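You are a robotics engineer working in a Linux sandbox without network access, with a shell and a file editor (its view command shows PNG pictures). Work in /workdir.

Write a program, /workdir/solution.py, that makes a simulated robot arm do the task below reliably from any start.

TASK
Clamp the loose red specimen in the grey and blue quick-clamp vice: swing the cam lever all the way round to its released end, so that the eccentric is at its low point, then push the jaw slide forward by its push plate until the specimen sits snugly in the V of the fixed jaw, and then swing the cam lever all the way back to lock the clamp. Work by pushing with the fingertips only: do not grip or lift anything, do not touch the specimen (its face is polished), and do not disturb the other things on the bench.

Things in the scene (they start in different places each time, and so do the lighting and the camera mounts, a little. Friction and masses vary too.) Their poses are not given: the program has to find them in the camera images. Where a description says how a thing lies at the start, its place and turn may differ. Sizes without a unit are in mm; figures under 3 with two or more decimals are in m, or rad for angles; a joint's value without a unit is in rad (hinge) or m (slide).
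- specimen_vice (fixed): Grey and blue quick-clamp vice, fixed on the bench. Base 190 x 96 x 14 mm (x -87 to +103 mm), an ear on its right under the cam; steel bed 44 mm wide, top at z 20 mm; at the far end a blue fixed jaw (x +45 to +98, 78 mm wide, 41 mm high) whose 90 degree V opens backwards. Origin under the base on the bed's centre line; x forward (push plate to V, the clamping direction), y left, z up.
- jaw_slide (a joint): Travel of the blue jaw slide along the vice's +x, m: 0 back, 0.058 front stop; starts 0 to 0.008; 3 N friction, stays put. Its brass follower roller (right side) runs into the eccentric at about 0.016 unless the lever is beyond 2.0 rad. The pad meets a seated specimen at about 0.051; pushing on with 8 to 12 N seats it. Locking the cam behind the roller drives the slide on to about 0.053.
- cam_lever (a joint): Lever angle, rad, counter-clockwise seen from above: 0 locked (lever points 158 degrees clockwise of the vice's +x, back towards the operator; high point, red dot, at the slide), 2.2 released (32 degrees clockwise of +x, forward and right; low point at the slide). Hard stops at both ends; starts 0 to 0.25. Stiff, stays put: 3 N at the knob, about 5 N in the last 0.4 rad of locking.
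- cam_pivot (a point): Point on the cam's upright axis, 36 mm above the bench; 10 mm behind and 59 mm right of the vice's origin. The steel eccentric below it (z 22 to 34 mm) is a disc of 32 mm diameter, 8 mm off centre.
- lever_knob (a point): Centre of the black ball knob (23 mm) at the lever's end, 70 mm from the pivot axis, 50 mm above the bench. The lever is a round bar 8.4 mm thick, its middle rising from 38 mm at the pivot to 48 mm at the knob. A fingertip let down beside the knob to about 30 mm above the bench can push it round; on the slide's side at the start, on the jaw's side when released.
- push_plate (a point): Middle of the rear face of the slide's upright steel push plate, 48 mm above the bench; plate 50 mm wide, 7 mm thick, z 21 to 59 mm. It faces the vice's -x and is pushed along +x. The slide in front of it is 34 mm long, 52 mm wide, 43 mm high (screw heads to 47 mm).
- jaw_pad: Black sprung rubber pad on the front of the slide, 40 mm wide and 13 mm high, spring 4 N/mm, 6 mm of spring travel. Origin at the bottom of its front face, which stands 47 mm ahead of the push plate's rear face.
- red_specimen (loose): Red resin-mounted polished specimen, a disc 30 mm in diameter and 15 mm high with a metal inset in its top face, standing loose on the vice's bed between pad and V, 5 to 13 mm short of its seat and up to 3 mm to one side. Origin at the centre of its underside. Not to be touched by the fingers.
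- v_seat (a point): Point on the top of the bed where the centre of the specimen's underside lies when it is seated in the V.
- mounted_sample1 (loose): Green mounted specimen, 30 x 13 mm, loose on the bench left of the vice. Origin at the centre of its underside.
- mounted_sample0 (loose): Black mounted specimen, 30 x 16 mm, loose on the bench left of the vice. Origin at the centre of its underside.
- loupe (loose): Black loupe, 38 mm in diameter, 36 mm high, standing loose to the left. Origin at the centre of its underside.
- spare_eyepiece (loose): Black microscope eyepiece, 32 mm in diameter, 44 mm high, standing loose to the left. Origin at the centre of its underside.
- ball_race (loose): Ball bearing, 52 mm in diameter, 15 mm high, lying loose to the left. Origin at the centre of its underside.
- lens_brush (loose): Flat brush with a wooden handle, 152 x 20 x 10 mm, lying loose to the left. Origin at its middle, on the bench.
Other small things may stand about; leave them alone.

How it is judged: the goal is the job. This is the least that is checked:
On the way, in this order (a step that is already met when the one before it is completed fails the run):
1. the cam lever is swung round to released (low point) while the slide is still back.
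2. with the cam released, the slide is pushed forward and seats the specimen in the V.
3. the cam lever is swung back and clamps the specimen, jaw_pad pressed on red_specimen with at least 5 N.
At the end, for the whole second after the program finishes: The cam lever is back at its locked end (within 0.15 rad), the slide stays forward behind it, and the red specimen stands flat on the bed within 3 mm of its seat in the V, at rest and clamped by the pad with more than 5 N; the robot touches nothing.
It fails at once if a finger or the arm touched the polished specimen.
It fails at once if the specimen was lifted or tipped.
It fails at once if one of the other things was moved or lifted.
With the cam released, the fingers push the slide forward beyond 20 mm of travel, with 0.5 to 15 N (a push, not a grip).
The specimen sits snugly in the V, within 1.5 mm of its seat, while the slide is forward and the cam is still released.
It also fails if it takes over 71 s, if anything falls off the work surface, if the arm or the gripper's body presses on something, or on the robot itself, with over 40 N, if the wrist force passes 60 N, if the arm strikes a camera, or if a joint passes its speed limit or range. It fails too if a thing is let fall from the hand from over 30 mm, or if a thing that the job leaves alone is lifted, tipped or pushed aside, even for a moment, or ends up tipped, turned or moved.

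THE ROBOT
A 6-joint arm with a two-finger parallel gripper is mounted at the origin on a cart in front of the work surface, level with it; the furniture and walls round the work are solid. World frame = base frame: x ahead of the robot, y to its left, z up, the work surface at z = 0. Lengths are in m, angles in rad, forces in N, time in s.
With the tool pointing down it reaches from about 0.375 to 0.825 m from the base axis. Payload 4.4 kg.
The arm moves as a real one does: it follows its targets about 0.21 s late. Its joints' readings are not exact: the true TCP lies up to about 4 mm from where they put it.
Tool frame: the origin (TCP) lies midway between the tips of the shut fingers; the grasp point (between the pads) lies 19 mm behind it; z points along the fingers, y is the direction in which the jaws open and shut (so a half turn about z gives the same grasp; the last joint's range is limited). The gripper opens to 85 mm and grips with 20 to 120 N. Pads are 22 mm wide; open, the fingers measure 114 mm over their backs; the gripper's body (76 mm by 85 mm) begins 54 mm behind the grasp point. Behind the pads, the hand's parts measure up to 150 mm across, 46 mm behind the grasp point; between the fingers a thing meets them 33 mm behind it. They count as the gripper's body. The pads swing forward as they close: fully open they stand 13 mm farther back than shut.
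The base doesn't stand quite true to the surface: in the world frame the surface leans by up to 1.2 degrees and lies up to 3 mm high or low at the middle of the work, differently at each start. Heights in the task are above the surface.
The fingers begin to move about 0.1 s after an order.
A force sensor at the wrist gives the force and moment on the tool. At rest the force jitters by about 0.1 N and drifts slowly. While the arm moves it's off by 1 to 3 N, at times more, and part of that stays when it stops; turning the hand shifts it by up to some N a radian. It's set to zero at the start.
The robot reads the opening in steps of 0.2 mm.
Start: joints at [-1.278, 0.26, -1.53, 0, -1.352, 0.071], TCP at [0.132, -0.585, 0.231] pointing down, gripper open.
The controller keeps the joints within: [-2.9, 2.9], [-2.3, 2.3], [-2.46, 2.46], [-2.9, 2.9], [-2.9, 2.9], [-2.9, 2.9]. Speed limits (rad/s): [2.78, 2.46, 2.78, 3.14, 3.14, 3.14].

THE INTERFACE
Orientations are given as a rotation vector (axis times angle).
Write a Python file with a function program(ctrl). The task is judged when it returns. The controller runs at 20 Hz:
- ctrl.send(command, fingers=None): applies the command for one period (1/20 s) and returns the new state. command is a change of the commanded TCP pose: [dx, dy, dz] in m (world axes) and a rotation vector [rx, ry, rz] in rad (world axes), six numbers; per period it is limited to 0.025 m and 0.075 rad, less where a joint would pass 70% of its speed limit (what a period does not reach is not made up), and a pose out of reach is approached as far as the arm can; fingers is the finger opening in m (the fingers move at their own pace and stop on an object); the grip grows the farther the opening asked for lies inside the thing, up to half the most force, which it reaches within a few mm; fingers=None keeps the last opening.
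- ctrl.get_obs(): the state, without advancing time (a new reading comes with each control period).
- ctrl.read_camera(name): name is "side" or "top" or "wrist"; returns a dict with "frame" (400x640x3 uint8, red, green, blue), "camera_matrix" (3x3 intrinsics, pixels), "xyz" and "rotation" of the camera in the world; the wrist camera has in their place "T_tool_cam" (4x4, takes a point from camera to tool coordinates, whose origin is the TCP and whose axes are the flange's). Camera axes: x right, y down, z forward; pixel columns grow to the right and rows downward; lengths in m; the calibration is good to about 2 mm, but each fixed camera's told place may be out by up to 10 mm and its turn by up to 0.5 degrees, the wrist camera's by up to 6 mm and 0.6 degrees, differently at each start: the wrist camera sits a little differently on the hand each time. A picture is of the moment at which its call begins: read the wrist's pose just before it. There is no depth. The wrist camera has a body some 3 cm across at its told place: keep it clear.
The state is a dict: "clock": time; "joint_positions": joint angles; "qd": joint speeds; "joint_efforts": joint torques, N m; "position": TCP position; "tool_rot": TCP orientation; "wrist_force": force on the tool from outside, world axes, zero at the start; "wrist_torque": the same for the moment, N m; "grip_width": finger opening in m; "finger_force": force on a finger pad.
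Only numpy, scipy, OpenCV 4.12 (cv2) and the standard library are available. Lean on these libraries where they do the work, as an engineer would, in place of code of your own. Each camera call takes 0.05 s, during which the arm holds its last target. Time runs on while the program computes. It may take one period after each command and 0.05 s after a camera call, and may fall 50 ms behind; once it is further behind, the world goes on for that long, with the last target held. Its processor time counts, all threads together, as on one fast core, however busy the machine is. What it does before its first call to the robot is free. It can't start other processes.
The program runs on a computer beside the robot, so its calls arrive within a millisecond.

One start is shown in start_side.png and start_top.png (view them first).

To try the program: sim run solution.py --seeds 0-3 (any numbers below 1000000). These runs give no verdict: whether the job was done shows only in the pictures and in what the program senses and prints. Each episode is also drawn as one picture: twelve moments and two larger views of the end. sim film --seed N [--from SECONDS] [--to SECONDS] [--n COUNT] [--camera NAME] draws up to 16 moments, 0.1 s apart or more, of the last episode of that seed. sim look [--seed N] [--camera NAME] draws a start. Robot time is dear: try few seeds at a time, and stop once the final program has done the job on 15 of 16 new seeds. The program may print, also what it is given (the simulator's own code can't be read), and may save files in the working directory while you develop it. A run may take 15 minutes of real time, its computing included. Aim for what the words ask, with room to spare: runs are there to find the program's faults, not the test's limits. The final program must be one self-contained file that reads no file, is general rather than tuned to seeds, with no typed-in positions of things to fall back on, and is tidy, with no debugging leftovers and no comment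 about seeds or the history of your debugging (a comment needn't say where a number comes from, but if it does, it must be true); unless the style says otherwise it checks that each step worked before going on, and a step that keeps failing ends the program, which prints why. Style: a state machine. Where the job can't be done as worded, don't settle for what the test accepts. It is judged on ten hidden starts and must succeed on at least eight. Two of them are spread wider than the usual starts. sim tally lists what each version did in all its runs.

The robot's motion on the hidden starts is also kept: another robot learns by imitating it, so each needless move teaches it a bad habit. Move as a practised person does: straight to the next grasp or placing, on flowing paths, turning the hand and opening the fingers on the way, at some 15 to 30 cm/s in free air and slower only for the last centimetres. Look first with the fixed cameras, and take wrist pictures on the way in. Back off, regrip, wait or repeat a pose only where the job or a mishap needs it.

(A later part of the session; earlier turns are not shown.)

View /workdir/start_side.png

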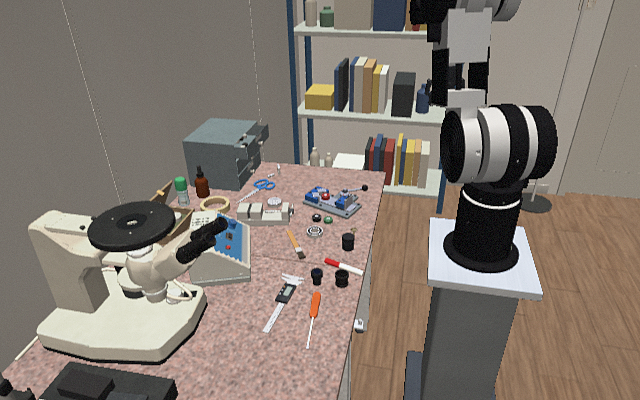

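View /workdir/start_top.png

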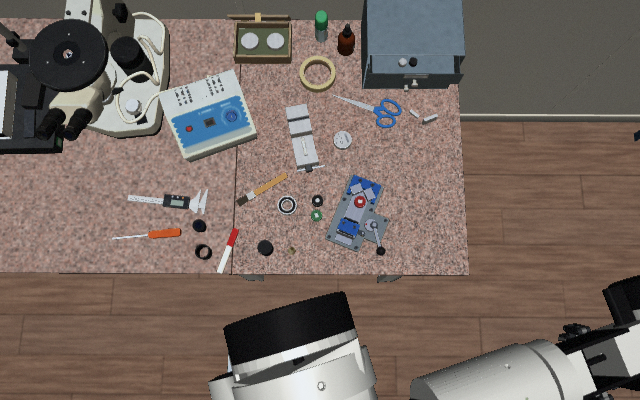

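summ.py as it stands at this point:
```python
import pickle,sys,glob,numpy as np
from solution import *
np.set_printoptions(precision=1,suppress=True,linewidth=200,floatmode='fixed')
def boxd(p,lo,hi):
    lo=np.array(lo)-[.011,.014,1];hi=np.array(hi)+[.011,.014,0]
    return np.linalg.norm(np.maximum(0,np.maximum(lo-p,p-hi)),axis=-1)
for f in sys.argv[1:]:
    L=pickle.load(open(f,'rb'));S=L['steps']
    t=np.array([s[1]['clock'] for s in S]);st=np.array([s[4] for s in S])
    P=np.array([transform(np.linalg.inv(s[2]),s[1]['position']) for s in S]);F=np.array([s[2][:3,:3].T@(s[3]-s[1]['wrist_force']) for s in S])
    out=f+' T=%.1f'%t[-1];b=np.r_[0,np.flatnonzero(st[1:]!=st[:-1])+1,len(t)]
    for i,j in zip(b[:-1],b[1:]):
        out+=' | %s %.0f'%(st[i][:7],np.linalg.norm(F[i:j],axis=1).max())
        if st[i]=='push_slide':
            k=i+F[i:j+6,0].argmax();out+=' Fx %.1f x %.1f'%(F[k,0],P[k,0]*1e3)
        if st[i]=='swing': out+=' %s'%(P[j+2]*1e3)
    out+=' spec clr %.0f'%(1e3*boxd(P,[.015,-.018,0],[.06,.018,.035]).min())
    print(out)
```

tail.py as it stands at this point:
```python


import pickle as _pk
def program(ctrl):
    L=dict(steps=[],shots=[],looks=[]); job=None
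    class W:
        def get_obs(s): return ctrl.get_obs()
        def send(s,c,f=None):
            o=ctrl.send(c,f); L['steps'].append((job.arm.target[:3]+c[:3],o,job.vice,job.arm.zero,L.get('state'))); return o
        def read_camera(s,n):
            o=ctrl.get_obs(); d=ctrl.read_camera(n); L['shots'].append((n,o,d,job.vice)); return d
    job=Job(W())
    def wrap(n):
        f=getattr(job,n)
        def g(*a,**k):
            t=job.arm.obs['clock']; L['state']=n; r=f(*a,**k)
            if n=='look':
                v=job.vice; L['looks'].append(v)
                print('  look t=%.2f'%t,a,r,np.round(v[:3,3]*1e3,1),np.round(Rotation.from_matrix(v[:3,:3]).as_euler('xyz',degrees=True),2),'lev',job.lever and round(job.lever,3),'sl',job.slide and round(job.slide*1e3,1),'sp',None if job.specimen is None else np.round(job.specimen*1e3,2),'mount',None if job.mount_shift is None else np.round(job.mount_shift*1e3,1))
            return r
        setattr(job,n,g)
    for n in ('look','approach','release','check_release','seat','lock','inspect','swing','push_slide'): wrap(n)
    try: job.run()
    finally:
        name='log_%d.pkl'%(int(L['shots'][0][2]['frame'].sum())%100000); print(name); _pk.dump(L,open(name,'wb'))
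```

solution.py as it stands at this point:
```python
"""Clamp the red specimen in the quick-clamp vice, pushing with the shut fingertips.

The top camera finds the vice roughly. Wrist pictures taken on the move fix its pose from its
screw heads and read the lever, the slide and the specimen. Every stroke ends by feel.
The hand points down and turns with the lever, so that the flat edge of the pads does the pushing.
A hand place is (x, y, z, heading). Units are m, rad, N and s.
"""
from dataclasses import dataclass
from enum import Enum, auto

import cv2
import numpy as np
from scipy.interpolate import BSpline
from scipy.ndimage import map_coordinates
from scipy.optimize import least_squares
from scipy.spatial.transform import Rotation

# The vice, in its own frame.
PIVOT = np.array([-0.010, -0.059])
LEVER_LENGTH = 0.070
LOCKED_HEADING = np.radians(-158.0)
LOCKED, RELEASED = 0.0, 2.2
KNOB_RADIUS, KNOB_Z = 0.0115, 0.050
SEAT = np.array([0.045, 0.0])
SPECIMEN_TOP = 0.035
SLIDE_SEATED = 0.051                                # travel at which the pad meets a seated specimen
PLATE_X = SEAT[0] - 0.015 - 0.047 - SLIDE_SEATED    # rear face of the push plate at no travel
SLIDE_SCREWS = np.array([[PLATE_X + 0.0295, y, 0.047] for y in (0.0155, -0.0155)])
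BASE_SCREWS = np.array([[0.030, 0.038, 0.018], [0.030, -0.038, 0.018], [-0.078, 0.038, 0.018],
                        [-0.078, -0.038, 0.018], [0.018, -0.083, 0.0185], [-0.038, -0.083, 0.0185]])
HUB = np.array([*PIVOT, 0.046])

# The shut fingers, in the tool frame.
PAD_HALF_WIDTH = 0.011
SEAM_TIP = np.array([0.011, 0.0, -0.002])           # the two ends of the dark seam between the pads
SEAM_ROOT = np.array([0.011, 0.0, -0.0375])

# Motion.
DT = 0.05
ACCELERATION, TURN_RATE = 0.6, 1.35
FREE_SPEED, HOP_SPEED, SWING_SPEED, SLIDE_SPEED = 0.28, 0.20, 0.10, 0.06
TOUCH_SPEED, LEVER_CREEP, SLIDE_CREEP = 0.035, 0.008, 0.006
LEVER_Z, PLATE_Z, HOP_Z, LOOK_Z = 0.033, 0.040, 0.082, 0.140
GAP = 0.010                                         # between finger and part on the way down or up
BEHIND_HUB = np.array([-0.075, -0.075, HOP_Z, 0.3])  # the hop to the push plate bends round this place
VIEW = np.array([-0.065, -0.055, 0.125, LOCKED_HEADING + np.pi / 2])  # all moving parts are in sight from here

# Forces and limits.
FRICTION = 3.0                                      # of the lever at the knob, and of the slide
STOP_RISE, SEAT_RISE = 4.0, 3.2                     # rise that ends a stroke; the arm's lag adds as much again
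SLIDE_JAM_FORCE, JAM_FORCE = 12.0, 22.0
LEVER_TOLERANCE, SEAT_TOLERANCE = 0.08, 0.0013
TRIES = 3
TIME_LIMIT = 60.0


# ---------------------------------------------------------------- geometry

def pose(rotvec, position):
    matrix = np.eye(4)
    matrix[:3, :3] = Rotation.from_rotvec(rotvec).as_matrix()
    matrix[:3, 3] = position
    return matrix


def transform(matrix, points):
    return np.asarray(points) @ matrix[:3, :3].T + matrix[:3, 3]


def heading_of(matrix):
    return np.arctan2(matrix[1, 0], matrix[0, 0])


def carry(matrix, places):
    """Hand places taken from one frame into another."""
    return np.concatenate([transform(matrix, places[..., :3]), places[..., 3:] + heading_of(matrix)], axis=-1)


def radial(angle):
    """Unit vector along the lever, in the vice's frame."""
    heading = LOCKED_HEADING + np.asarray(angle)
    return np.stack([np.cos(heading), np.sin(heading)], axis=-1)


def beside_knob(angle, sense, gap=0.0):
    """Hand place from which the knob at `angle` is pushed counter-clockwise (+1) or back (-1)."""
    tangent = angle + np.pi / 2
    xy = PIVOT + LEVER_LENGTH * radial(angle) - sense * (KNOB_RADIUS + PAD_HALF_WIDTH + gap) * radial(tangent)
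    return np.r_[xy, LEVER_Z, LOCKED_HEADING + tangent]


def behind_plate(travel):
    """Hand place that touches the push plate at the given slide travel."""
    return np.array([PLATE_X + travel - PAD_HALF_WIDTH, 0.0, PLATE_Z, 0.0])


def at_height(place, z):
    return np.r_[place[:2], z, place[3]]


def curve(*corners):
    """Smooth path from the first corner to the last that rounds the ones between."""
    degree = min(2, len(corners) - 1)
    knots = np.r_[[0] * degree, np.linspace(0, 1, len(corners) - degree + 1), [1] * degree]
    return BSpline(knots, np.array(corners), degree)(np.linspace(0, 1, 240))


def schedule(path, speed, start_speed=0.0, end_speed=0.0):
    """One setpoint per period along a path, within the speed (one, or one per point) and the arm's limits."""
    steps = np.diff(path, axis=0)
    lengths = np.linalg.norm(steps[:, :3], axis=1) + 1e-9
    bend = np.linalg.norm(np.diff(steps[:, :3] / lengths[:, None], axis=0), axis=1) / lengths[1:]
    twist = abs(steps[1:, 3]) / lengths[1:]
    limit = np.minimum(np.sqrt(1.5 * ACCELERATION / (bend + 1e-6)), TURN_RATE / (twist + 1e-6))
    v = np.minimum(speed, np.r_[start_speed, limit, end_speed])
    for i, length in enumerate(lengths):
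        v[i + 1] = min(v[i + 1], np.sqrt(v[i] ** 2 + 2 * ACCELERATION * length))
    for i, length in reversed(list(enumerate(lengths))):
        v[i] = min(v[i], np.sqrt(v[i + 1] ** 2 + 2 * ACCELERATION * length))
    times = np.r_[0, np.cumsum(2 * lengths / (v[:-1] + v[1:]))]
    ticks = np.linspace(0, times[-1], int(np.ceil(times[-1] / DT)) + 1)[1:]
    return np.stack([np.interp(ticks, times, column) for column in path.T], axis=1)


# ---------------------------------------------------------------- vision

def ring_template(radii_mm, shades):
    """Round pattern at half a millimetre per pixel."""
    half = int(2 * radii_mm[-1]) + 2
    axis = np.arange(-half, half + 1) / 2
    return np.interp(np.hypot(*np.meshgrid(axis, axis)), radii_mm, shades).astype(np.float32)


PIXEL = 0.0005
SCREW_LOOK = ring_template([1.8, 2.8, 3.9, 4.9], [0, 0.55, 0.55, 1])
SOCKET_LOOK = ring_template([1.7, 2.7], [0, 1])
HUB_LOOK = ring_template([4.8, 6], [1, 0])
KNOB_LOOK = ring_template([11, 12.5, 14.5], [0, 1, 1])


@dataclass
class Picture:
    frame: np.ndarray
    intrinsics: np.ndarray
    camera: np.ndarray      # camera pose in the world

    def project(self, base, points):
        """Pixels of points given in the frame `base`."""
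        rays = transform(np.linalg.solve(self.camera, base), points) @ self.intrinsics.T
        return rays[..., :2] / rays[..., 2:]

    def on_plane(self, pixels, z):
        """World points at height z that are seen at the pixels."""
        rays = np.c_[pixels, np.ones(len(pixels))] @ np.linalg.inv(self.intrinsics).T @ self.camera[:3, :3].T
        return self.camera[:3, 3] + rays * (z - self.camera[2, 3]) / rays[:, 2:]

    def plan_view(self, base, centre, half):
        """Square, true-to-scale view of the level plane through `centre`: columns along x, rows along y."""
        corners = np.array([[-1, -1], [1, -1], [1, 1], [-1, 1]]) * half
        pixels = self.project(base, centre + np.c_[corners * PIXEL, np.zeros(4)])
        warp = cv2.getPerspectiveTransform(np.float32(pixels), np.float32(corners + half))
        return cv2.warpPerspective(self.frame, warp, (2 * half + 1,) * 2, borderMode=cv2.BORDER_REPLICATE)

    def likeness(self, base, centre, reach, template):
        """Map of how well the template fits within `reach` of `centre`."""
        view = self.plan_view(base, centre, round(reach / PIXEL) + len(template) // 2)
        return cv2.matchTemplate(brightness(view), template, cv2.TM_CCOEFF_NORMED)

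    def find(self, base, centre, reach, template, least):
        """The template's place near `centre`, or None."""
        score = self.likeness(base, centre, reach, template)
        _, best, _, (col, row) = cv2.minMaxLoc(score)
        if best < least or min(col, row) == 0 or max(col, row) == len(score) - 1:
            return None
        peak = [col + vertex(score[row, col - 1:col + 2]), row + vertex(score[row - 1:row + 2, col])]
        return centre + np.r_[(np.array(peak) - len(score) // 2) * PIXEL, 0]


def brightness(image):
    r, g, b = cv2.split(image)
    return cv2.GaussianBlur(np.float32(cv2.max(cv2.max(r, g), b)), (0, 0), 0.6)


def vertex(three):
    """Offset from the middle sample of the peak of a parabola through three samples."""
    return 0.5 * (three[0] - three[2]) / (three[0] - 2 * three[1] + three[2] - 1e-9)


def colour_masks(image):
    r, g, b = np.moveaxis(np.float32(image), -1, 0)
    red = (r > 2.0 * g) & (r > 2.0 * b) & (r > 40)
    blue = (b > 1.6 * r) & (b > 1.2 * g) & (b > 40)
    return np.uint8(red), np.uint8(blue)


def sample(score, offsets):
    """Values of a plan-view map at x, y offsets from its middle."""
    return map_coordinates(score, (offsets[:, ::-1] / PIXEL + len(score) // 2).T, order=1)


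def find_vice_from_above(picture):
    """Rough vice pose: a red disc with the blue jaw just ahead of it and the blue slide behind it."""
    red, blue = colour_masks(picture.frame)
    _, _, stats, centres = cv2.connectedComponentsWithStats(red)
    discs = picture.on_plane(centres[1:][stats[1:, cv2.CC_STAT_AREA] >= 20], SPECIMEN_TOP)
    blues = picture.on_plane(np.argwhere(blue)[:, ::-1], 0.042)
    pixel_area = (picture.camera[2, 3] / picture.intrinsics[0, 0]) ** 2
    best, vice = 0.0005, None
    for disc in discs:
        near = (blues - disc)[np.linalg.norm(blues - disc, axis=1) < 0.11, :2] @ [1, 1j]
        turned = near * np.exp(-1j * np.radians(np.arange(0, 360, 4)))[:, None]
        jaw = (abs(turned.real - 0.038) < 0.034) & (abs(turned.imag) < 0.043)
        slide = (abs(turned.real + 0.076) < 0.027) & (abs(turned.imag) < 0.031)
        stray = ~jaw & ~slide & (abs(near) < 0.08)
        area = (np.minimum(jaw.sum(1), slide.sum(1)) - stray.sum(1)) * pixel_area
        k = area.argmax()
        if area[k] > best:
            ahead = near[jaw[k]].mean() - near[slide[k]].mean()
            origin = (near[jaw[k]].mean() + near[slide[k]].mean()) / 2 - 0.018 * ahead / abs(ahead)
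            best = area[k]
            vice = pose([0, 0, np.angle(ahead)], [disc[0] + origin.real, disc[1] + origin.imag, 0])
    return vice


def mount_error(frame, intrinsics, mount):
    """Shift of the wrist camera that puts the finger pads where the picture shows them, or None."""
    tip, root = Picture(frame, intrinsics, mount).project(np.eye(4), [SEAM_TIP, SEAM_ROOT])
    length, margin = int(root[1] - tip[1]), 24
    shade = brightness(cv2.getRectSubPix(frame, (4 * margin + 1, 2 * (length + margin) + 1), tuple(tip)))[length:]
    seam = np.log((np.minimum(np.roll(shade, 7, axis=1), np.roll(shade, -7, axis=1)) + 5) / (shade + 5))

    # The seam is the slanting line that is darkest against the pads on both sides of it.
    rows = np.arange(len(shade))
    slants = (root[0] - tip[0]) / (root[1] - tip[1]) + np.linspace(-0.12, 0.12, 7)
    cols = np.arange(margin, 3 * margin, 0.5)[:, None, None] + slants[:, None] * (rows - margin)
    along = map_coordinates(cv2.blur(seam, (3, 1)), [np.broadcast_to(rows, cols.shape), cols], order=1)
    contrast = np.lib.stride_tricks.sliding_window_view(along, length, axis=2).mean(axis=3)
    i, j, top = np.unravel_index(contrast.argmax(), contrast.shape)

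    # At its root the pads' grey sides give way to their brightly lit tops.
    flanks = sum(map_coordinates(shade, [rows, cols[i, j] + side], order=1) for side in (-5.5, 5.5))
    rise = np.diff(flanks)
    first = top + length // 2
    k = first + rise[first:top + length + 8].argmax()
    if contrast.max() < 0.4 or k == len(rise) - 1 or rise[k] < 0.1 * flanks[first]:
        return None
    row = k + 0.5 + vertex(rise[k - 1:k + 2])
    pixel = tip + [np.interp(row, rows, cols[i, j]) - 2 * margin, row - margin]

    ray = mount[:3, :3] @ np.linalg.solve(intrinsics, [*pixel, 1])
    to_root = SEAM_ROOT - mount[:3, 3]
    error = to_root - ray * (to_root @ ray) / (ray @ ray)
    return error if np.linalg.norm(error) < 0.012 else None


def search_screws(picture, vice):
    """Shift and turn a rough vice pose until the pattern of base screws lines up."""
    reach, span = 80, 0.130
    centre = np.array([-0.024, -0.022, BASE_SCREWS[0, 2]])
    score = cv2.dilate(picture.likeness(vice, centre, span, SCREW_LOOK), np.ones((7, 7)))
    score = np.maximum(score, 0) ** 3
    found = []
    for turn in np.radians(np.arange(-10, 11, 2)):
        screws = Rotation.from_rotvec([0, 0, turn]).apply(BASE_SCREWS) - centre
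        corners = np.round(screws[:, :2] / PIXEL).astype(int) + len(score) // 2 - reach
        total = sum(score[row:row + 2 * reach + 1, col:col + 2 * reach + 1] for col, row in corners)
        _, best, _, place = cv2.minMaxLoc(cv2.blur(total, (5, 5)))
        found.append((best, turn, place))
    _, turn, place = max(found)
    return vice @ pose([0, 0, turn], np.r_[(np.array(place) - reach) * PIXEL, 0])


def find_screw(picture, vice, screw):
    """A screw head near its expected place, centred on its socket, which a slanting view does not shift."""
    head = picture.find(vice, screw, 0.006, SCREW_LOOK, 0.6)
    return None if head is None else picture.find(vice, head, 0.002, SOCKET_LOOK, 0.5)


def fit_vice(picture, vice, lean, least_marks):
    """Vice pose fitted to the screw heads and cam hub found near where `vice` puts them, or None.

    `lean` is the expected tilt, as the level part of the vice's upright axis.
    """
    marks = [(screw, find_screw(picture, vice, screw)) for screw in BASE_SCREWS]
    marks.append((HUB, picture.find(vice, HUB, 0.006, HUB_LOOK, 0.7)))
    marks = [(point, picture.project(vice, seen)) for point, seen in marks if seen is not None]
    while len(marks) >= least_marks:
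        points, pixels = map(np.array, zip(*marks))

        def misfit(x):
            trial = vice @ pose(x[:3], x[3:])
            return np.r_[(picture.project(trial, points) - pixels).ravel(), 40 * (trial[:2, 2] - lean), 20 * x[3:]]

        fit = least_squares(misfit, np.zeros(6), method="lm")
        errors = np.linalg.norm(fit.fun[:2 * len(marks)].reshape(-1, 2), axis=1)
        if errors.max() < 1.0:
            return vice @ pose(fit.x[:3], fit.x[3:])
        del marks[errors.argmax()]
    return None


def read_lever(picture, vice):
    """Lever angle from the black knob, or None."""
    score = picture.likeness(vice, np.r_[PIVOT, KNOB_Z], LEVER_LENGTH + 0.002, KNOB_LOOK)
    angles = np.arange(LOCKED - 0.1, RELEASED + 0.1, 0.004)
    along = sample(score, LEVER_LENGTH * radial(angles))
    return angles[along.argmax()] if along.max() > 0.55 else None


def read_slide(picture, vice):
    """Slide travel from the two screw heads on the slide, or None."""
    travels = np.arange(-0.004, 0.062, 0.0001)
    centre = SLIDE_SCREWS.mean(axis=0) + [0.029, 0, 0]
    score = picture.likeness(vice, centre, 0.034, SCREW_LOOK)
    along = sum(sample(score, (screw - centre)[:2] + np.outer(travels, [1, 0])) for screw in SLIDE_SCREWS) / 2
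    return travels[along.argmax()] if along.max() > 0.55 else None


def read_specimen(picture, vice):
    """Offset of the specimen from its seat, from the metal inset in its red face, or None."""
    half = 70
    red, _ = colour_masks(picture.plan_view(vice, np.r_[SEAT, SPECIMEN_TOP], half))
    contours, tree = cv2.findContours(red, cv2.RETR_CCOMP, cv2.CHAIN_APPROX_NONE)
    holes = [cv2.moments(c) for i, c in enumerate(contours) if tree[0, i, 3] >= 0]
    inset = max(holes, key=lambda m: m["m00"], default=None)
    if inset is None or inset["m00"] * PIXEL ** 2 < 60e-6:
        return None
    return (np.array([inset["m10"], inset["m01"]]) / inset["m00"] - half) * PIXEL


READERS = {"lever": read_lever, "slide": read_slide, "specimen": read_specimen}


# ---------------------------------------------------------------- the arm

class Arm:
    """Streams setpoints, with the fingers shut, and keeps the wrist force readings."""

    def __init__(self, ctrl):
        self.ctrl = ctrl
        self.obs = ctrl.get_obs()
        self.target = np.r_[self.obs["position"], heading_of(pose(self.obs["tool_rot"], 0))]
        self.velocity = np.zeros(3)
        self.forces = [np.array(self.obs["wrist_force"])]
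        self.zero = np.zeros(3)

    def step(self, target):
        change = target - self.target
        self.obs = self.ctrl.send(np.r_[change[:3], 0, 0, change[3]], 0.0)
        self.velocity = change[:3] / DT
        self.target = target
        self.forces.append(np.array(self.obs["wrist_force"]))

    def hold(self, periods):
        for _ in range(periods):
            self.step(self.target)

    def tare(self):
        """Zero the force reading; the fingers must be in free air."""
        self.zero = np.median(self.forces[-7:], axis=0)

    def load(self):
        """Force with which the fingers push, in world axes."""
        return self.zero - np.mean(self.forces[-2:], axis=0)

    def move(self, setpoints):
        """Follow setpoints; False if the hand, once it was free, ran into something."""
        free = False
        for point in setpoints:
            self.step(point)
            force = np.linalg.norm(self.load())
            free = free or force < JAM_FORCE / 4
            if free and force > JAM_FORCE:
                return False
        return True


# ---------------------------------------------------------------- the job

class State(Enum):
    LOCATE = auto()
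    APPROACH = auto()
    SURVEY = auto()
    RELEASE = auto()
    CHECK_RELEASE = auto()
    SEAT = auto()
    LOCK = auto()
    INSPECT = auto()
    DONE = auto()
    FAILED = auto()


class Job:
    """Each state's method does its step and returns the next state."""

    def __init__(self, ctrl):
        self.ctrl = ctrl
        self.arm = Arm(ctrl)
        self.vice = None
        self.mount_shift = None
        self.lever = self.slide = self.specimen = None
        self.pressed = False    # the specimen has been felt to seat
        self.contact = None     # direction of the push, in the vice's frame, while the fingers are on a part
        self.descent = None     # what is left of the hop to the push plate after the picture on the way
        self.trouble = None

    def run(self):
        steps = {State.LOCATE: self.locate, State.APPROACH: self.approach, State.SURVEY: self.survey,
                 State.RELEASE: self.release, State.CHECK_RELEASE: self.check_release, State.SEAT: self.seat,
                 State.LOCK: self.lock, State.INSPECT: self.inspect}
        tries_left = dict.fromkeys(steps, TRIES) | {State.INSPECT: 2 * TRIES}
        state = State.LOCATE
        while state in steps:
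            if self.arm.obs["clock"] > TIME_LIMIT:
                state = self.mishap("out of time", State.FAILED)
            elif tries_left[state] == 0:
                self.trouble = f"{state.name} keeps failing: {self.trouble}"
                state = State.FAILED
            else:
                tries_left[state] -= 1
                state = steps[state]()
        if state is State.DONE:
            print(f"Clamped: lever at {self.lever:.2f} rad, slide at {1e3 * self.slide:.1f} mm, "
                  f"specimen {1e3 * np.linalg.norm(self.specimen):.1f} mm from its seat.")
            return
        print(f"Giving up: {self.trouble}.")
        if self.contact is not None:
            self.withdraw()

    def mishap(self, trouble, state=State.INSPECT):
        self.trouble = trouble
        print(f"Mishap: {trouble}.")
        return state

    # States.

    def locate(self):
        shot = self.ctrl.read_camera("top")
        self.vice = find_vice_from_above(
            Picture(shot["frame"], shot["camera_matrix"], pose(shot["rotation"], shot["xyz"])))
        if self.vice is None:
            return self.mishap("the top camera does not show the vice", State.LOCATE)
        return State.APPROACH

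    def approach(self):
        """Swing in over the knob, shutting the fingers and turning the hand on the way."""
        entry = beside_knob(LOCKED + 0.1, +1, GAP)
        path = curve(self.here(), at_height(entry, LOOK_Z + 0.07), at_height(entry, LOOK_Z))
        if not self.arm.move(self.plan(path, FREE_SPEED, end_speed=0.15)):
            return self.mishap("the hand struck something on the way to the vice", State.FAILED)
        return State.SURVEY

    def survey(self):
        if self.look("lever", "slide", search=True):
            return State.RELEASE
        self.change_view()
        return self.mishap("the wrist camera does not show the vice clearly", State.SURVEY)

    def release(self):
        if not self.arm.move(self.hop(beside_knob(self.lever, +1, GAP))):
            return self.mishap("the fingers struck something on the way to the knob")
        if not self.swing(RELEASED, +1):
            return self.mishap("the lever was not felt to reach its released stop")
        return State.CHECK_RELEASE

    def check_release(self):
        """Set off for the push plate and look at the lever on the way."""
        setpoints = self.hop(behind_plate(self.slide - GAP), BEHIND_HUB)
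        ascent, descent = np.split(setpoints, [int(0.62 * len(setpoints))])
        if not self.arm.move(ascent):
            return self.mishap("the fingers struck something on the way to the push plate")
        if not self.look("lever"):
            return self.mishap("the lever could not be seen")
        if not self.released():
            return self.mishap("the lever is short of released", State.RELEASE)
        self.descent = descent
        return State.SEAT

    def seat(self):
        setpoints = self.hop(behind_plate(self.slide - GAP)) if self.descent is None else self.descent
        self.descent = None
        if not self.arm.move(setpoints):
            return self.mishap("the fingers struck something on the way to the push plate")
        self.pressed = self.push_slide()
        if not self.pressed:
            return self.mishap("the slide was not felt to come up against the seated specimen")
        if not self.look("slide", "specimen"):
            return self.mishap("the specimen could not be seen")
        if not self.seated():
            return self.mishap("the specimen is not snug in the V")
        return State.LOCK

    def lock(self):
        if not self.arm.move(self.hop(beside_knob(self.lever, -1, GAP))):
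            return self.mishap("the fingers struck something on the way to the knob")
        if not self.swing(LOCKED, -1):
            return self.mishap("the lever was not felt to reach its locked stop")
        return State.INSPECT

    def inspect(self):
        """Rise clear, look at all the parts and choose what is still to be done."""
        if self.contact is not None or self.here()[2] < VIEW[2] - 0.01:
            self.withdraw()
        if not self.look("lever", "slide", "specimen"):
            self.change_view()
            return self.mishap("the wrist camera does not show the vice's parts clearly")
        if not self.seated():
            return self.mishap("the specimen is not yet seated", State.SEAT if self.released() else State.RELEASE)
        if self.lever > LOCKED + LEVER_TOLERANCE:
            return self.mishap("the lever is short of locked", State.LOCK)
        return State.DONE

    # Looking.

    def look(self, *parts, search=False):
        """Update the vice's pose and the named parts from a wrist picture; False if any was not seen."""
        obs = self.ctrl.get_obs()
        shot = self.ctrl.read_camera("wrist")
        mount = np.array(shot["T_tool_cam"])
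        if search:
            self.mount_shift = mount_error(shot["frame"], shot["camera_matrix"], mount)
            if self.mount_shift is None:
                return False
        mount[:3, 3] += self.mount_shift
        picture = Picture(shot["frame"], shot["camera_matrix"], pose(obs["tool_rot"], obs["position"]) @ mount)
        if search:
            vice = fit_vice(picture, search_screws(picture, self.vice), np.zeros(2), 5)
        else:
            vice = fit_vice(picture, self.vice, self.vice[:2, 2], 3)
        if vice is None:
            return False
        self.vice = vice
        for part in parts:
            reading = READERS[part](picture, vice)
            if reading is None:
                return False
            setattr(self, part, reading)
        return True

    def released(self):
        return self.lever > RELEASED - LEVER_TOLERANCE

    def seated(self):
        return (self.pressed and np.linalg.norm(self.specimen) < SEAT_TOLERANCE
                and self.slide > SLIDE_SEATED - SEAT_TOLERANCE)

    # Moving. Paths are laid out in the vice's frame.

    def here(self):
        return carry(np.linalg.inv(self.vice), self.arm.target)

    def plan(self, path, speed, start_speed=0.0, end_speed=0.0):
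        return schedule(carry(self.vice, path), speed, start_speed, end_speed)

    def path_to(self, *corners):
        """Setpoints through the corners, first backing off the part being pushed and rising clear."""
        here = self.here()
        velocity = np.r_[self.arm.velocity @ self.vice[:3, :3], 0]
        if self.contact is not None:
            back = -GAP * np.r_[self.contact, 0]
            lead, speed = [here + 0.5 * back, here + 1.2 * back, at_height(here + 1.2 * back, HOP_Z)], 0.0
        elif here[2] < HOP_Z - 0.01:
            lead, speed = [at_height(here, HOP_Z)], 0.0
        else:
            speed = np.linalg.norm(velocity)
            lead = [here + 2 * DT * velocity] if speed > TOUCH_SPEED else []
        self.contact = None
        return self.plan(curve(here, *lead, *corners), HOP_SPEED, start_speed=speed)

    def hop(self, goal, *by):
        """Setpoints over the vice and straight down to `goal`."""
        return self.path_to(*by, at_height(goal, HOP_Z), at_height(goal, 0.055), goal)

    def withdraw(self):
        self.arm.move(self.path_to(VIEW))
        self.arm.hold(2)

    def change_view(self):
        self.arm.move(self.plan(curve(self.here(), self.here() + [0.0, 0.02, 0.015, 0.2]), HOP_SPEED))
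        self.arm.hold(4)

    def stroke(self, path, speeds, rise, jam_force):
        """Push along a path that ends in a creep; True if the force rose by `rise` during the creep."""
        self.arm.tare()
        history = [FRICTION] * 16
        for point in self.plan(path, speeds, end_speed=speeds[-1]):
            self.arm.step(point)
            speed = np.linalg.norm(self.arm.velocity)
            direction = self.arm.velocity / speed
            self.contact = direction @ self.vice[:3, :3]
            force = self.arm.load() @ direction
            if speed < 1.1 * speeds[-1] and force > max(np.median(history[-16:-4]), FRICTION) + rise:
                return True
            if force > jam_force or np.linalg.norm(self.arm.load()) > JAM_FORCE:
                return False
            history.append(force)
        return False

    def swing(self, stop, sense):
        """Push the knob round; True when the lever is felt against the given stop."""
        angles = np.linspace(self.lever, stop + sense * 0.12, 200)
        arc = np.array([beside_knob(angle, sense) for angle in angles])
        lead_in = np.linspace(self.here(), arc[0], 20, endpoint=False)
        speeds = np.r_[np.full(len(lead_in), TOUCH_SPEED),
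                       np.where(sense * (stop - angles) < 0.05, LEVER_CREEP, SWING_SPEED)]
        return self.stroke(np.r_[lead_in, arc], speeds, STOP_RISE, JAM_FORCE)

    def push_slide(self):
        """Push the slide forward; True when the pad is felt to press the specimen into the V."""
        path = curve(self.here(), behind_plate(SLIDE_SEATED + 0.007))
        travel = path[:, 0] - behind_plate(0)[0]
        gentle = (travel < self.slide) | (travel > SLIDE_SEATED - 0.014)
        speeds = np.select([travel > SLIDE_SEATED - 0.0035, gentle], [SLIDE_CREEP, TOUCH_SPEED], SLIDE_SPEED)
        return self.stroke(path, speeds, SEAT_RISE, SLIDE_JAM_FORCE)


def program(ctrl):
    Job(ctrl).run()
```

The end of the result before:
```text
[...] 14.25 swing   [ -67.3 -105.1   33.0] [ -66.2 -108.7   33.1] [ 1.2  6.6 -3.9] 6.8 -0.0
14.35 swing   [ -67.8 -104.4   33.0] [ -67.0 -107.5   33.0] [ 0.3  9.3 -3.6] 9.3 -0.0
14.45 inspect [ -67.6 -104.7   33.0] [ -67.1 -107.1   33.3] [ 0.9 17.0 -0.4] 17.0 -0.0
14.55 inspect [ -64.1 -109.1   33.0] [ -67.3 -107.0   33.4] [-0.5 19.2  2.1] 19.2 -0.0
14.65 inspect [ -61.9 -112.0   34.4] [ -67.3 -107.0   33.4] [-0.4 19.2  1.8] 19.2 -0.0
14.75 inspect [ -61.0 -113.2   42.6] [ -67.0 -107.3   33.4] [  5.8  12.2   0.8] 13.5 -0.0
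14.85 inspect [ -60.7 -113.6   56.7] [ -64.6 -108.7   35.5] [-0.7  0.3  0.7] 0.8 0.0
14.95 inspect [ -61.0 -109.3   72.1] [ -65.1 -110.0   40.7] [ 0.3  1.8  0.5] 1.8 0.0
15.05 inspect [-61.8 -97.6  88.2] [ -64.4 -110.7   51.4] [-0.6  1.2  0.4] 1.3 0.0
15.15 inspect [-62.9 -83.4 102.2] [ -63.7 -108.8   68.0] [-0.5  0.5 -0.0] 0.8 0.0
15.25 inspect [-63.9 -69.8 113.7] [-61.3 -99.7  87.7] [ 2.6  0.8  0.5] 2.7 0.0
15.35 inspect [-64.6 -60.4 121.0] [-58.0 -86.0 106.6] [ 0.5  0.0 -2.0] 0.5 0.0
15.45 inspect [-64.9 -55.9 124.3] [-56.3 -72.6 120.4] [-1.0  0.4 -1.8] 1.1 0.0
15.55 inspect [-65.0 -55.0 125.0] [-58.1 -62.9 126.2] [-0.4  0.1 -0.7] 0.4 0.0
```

```bash
cd /workdir; python3 - <<'E'
s=open('solution.py').read()
a="at_height(here + 1.2 * back, HOP_Z)], 0.0"
assert a in s
s=s.replace("""            back = -GAP * np.r_[self.contact, 0]
            lead, speed = [here + 0.5 * back, here + 1.2 * back, at_height(here + 1.2 * back, HOP_Z)], 0.0
""","""            clear = here - 1.2 * GAP * np.r_[self.contact, 0]
            lead, speed = [0.6 * here + 0.4 * clear, clear, at_height(clear, HOP_Z)], TOUCH_SPEED
""").replace("0.035, 0.008, 0.006","0.035, 0.007, 0.006")
open('solution.py','w').write(s)
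E
for s in $(seq 100 139); do sim look --seed $s --camera top; done | awk '{print $2}' > looks.txt
cat > tt.py <<'E'
import cv2,numpy as np
from solution import *
K=np.array([[511.728,0,321.5],[0,511.728,201.6],[0,0,1]]);C=pose([-2.106,2.134,-0.2],[.238,-.057,1.347]);T=[]
for f in open('looks.txt').read().split():
    im=cv2.imread(f)[...,::-1].copy();p=Picture(im,K,C);v=find_vice_from_above(p)
    if v is None: print(f,'NONE');continue
    print(np.round(v[:2,3],3),round(np.degrees(heading_of(v))),end='; ')
    t=cv2.resize(p.plan_view(v,np.array([0,0,.014]),280),(200,200),interpolation=cv2.INTER_AREA);k=200/280.5
    cv2.rectangle(t,(int(100-87*k),int(100-48*k)),(int(100+103*k),int(100+48*k)),(255,255,0));T.append(t)
cv2.imwrite('t.png',np.vstack([np.hstack(T[i:i+8]) for i in range(0,len(T)-7,8)])[...,::-1])
E
python3 tt.py
```

View /workdir/t.png

```text
[ 0.52  -0.206] 13; [ 0.522 -0.19 ] -1; [ 0.479 -0.175] -12; [ 0.486 -0.269] 5; [ 0.564 -0.287] -25; [ 0.603 -0.256] -5; [ 0.548 -0.226] -8; [ 0.47  -0.286] -5; [ 0.427 -0.274] -17; [ 0.489 -0.138] -13; [ 0.485 -0.248] -2; [ 0.543 -0.308] -5; [ 0.472 -0.185] -25; [ 0.461 -0.292] -5; [ 0.528 -0.188] -9; [ 0.559 -0.256] 0; [ 0.496 -0.194] 8; [ 0.551 -0.337] -13; [ 0.551 -0.249] -8; [ 0.573 -0.173] -15; [ 0.519 -0.22 ] -3; [ 0.483 -0.223] 2; [ 0.556 -0.193] -11; [ 0.496 -0.151] -16; [ 0.433 -0.238] -5; [ 0.573 -0.279] -19; [ 0.487 -0.124] 3; [ 0.526 -0.288] 6; [ 0.539 -0.264] -13; [ 0.456 -0.185] 8; [ 0.484 -0.282] -8; [ 0.53  -0.178] -21; [ 0.532 -0.152] 4; [ 0.585 -0.207] -2; [ 0.419 -0.296] -3; [ 0.587 -0.308] 9; [ 0.559 -0.235] -1; [ 0.55  -0.299] -14; [ 0.541 -0.247] -9; [ 0.423 -0.319] 0;
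```

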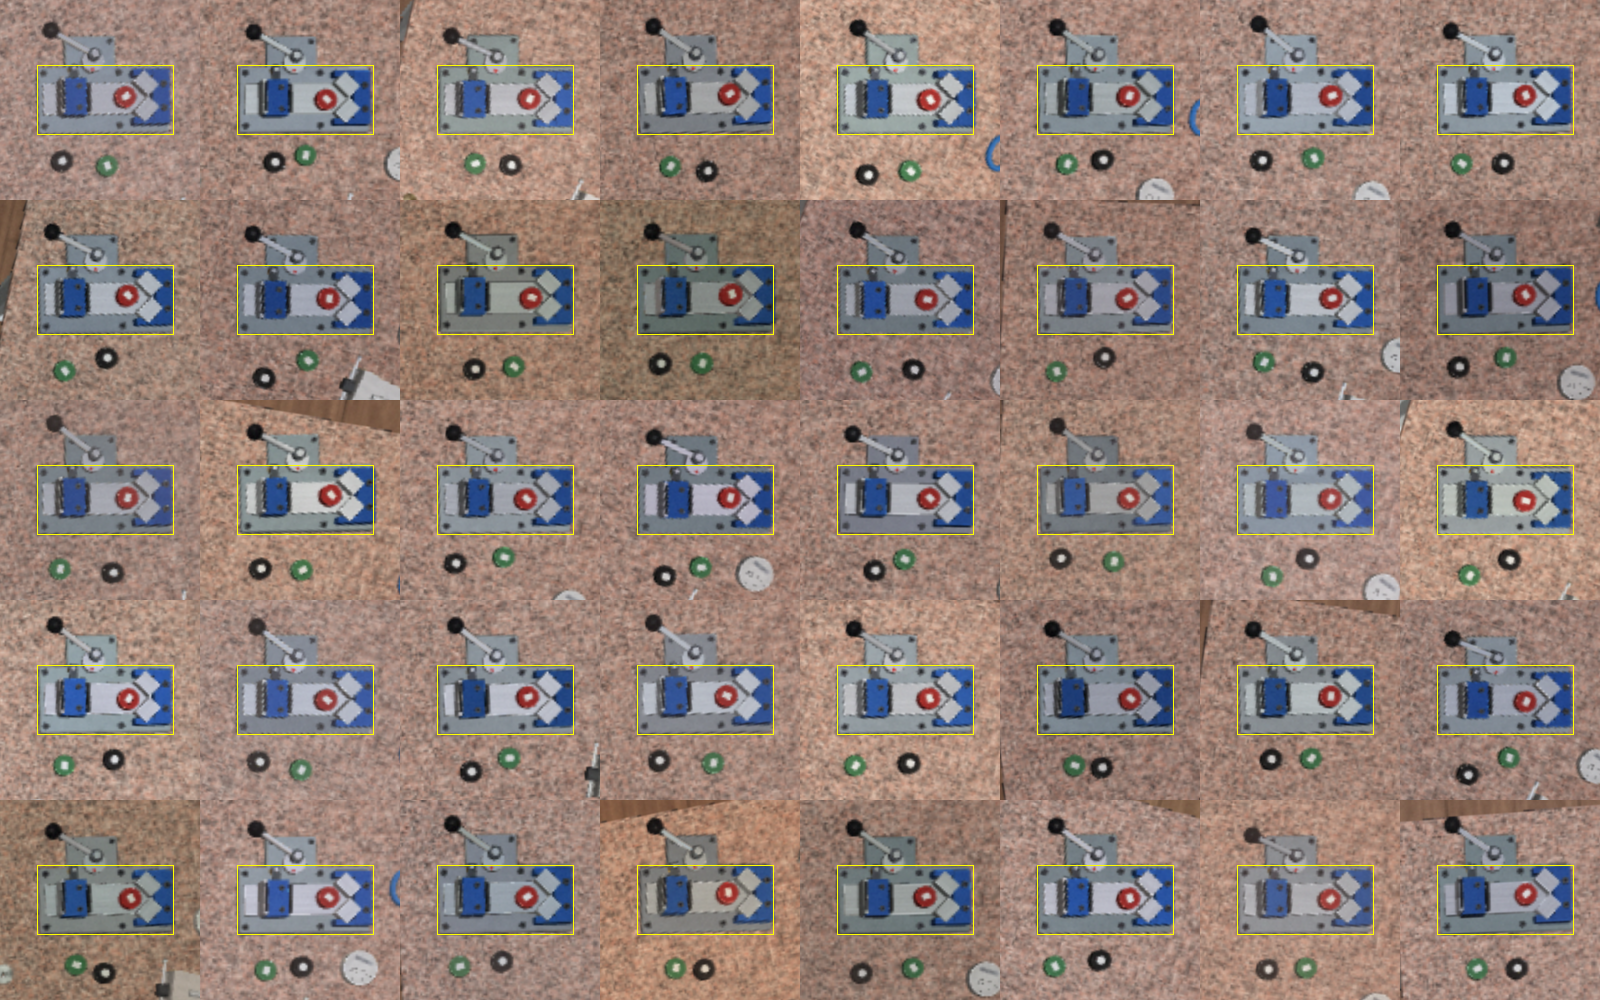

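```bash
cd /workdir; cat > tm.py <<'E'
import cv2,numpy as np
from solution import *
np.set_printoptions(precision=2,suppress=True)
K=np.array([[511.728,0,321.5],[0,511.728,201.6],[0,0,1]]);C=pose([-2.106,2.134,-0.2],[.238,-.057,1.347]);T=[]
for f in open('looks.txt').read().split():
    im=cv2.imread(f)[...,::-1].copy();p=Picture(im,K,C);v=find_vice_from_above(p)
    a=p.plan_view(v,np.array([.036,0,.035]),40).reshape(-1,3).astype(float);q=a[:,0]/np.maximum(a[:,1],a[:,2]);r=np.median(a[q>np.percentile(q,75)],0)
    b=np.median(p.plan_view(v,np.array([-.042,0,.043]),16).reshape(-1,3),0)
    g=im[150:260,90:130].reshape(-1,3).astype(float)
    T.append([r[0],r[0]/max(r[1:]),b[2],b[2]/b[0],b[2]/b[1],np.percentile(g[:,0]/np.maximum(g[:,1],g[:,2]),99.5)])
print(np.min(T,0),np.max(T,0),np.sort(np.array(T)[:,1])[:6],np.sort(np.array(T)[:,3])[:6])
E
python3 tm.py; rm -f log_*; cat solution.py tail.py > dev.py; sim run dev.py --seeds 111,122,139,105 | grep -v drawn; python3 summ.py log_*
```

```text
[118.     2.38 110.     2.24   1.6    1.28] [169.     3.58 176.     4.1    2.05   1.39] [2.38 2.41 2.43 2.45 2.46 2.64] [2.24 2.45 2.53 2.64 2.71 2.72]
seed 111: ran (17.0 s)
  peaks (forces smoothed over 0.04 s; joint_speed as a share of its limit): {'wrist_N': 16.62, 'joint_speed': 0.43}
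  printed:
      look t=1.95 ('lever', 'slide') True [ 581.1 -296.9    7.4] [-0.41 -0.37 -1.86] lev 0.016 sl 0.5 sp None mount [ 2.8 -2.1  1.5]
      look t=6.65 ('lever',) True [ 580.9 -296.2    7.7] [-0.23 -0.53 -1.89] lev 2.2 sl 0.5 sp None mount [ 2.8 -2.1  1.5]
      look t=9.65 ('slide', 'specimen') True [ 580.9 -296.6    7.2] [-0.27 -0.5  -1.9 ] lev 2.2 sl 52.5 sp [ 0.11 -0.13] mount [ 2.8 -2.1  1.5]
      look t=15.65 ('lever', 'slide', 'specimen') True [ 580.9 -297.1    7.3] [-0.36 -0.53 -1.87] lev -0.004 sl 53.0 sp [0.2  0.12] mount [ 2.8 -2.1  1.5]
    Clamped: lever at -0.00 rad, slide at 53.0 mm, specimen 0.2 mm from its seat.
    log_20759.pkl
seed 122: ran (16.95 s)
  peaks (forces smoothed over 0.04 s; joint_speed as a share of its limit): {'wrist_N': 16.66, 'joint_speed': 0.45}
  printed:
      look t=2.05 ('lever', 'slide') True [ 544.8 -220.2    1.4] [ -0.15  -0.45 -16.76] lev 0.092 sl 2.0 sp None mount [ 0.9 -2.4  0.3]
      look t=6.65 ('lever',) True [ 542.3 -221.2    1.4] [ 1.000e-02 -6.600e-01 -1.721e+01] lev 2.2 sl 2.0 sp None mount [ 0.9 -2.4  0.3]
      look t=9.80 ('slide', 'specimen') True [ 541.7 -220.6    1.1] [ -0.13  -0.68 -16.78] lev 2.2 sl 52.5 sp [ 0.11 -0.03] mount [ 0.9 -2.4  0.3]
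      look t=15.60 ('lever', 'slide', 'specimen') True [ 543.9 -220.1    1.4] [ -0.23  -0.62 -16.75] lev -0.004 sl 52.5 sp [0.31 0.28] mount [ 0.9 -2.4  0.3]
    Clamped: lever at -0.00 rad, slide at 52.5 mm, specimen 0.4 mm from its seat.
    log_19496.pkl
seed 139: ran (16.7 s)
  peaks (forces smoothed over 0.04 s; joint_speed as a share of its limit): {'wrist_N': 15.31, 'joint_speed': 0.42}
  printed:
      look t=1.65 ('lever', 'slide') True [ 477.6 -334.4    2. ] [0.16 0.64 2.77] lev 0.2 sl 2.0 sp None mount [3.9 1.  2.6]
      look t=6.55 ('lever',) True [ 480.  -333.9    2.5] [0.03 0.24 2.81] lev 2.2 sl 2.0 sp None mount [3.9 1.  2.6]
      look t=9.50 ('slide', 'specimen') True [ 478.9 -333.7    2.7] [-0.    0.42  2.83] lev 2.2 sl 52.5 sp [0.07 0.02] mount [3.9 1.  2.6]
      look t=15.35 ('lever', 'slide', 'specimen') True [ 477.7 -334.     2.4] [0.14 0.72 2.74] lev -0.004 sl 52.5 sp [0.09 0.21] mount [3.9 1.  2.6]
    Clamped: lever at -0.00 rad, slide at 52.5 mm, specimen 0.2 mm from its seat.
    log_59587.pkl
seed 105: ran (17.2 s)
  peaks (forces smoothed over 0.04 s; joint_speed as a share of its limit): {'wrist_N': 15.6, 'joint_speed': 0.44}
  printed:
      look t=2.15 ('lever', 'slide') True [ 598.5 -257.1    7.1] [-0.09  0.1  -6.57] lev 0.156 sl 3.0 sp None mount [ 0.8 -6.2  0.1]
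      look t=6.65 ('lever',) True [ 598.  -256.1    7.1] [ 0.06  0.08 -6.9 ] lev 2.2 sl 3.0 sp None mount [ 0.8 -6.2  0.1]
      look t=9.60 ('slide', 'specimen') True [ 598.5 -257.2    6.7] [ 0.05  0.12 -6.59] lev 2.2 sl 52.5 sp [0.16 0.04] mount [ 0.8 -6.2  0.1]
      look t=15.85 ('lever', 'slide', 'specimen') True [ 597.6 -257.7    7.3] [-0.09  0.17 -6.54] lev -0.004 sl 52.5 sp [0.16 0.21] mount [ 0.8 -6.2  0.1]
    Clamped: lever at -0.00 rad, slide at 52.5 mm, specimen 0.3 mm from its seat.
    log_63698.pkl
4 run
log_19496.pkl T=15.6 | approac 3 | release 3 | swing 12 [  38.2 -116.1   33.8] | check_r 17 | seat 4 | push_sl 10 Fx 9.3 x -24.5 | lock 13 | swing 14 [ -67.0 -107.4   33.4] | inspect 17 spec clr 29
log_20759.pkl T=15.7 | approac 3 | release 3 | swing 13 [  38.7 -115.7   33.9] | check_r 15 | seat 3 | push_sl 9 Fx 8.4 x -26.4 | lock 12 | swing 12 [ -69.0 -105.8   33.0] | inspect 17 spec clr 31
log_59587.pkl T=15.3 | approac 3 | release 2 | swing 12 [  40.1 -113.5   33.6] | check_r 16 | seat 4 | push_sl 8 Fx 9.0 x -26.2 | lock 11 | swing 10 [ -66.9 -105.5   33.4] | inspect 14 spec clr 31
log_63698.pkl T=15.8 | approac 4 | release 2 | swing 14 [  38.3 -116.3   34.0] | check_r 17 | seat 3 | push_sl 9 Fx 9.2 x -27.1 | lock 12 | swing 11 [ -70.9 -106.2   31.9] | inspect 14 spec clr 32
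```

```bash
cd /workdir; python3 - <<'E'
s=open('solution.py').read()
def rep(a,b):
    global s
    assert s.count(a)==1,(s.count(a),a)
    s=s.replace(a,b)
rep("(r > 2.0 * g) & (r > 2.0 * b)","(r > 1.8 * g) & (r > 1.8 * b)")
rep("4.0, 3.2   ","4.0, 3.7   ")
rep('''        """Follow setpoints; False if the hand, once it was free, ran into something."""
        free = False
        for point in setpoints:''','''        """Follow setpoints; if the hand, once it was free, runs into something, back off and return False."""
        free = False
        for i, point in enumerate(setpoints):''')
rep('''            if free and force > JAM_FORCE:
''','''            if free and force > JAM_FORCE:
                for earlier in setpoints[:i][::-1][:6]:
                    self.step(earlier)
''')
open('solution.py','w').write(s)
t=open('tail.py').read()
t=t.replace("    try: job.run()","""    cnt={'s':0,'l':0};st=job.stroke;lk=job.look
    def stroke(path,speeds,*a):
        cnt['s']+=1
        if cnt['s'] in (1,3,5):
            n=int(len(path)*.55);return st(path[:n],np.r_[speeds[:n-1],speeds[-1]],*a)
        return st(path,speeds,*a)
    def look(*a,**k):
        cnt['l']+=1
        return lk(*a,**k) and cnt['l']!=1
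    job.stroke=stroke;job.look=look
    try: job.run()""")
open('fault.py','w').write(s+t)
E
python3 tt.py | grep -c NONE; rm -f log_*; sim run fault.py --seeds 112; python3 summ.py log_*
```

```text
0
seed 112: ran (28.65 s)
  peaks (forces smoothed over 0.04 s; joint_speed as a share of its limit): {'wrist_N': 16.8, 'joint_speed': 0.48}
  printed:
      look t=2.15 ('lever', 'slide') True [ 503.9 -177.3    2.1] [  0.08  -0.82 -22.13] lev 0.172 sl -0.5 sp None mount [ 1.  -4.4  0.2]
    Mishap: the wrist camera does not show the vice clearly.
      look t=2.85 ('lever', 'slide') True [ 503.  -178.4    3.6] [  0.05  -0.79 -21.96] lev 0.172 sl -0.5 sp None mount [ 1.  -4.   0.2]
    Mishap: the lever was not felt to reach its released stop.
      look t=6.80 ('lever', 'slide', 'specimen') True [ 502.8 -179.1    3.6] [-1.000e-02 -1.010e+00 -2.255e+01] lev 1.224 sl -0.5 sp [-12.34   0.25] mount [ 1.  -4.   0.2]
    Mishap: the specimen is not yet seated.
      look t=11.50 ('lever',) True [ 503.9 -177.3    3. ] [  0.19  -1.28 -22.87] lev 2.2 sl -0.5 sp [-12.34   0.25] mount [ 1.  -4.   0.2]
    Mishap: the slide was not felt to come up against the seated specimen.
      look t=14.65 ('lever', 'slide', 'specimen') True [ 502.6 -180.1    3.6] [ -0.06  -1.28 -22.67] lev 2.204 sl 25.5 sp [-12.29   0.27] mount [ 1.  -4.   0.2]
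    Mishap: the specimen is not yet seated.
      look t=17.75 ('slide', 'specimen') True [ 503.7 -178.8    2.7] [ -0.14  -1.06 -22.08] lev 2.204 sl 52.0 sp [ 0.08 -0.13] mount [ 1.  -4.   0.2]
    Mishap: the lever was not felt to reach its locked stop.
      look t=22.35 ('lever', 'slide', 'specimen') True [ 502.8 -179.1    4.3] [  0.13  -1.39 -22.71] lev 1.128 sl 50.5 sp [-0.33  0.16] mount [ 1.  -4.   0.2]
    Mishap: the lever is short of locked.
      look t=27.30 ('lever', 'slide', 'specimen') True [ 502.5 -178.4    3.5] [  0.03  -1.27 -22.12] lev -0.004 sl 52.5 sp [0.26 0.29] mount [ 1.  -4.   0.2]
    Clamped: lever at -0.00 rad, slide at 52.5 mm, specimen 0.4 mm from its seat.
    log_50622.pkl
seed 112 drawn, picture: /workdir/pics/film_14_112.png
1 run
log_50622.pkl T=27.3 | approac 4 | look 2 | release 2 | swing 6 [ -31.3 -129.7   31.5] | inspect 3 | release 2 | swing 14 [  39.4 -114.5   33.6] | check_r 17 | seat 3 | push_sl 6 Fx 4.9 x -63.3 | inspect 5 | seat 3 | push_sl 10 Fx 9.2 x -27.5 | lock 13 | swing 8 [   6.8 -131.4   34.5] | inspect 7 | lock 3 | swing 12 [ -68.5 -105.8   33.4] | inspect 15 spec clr 32
```

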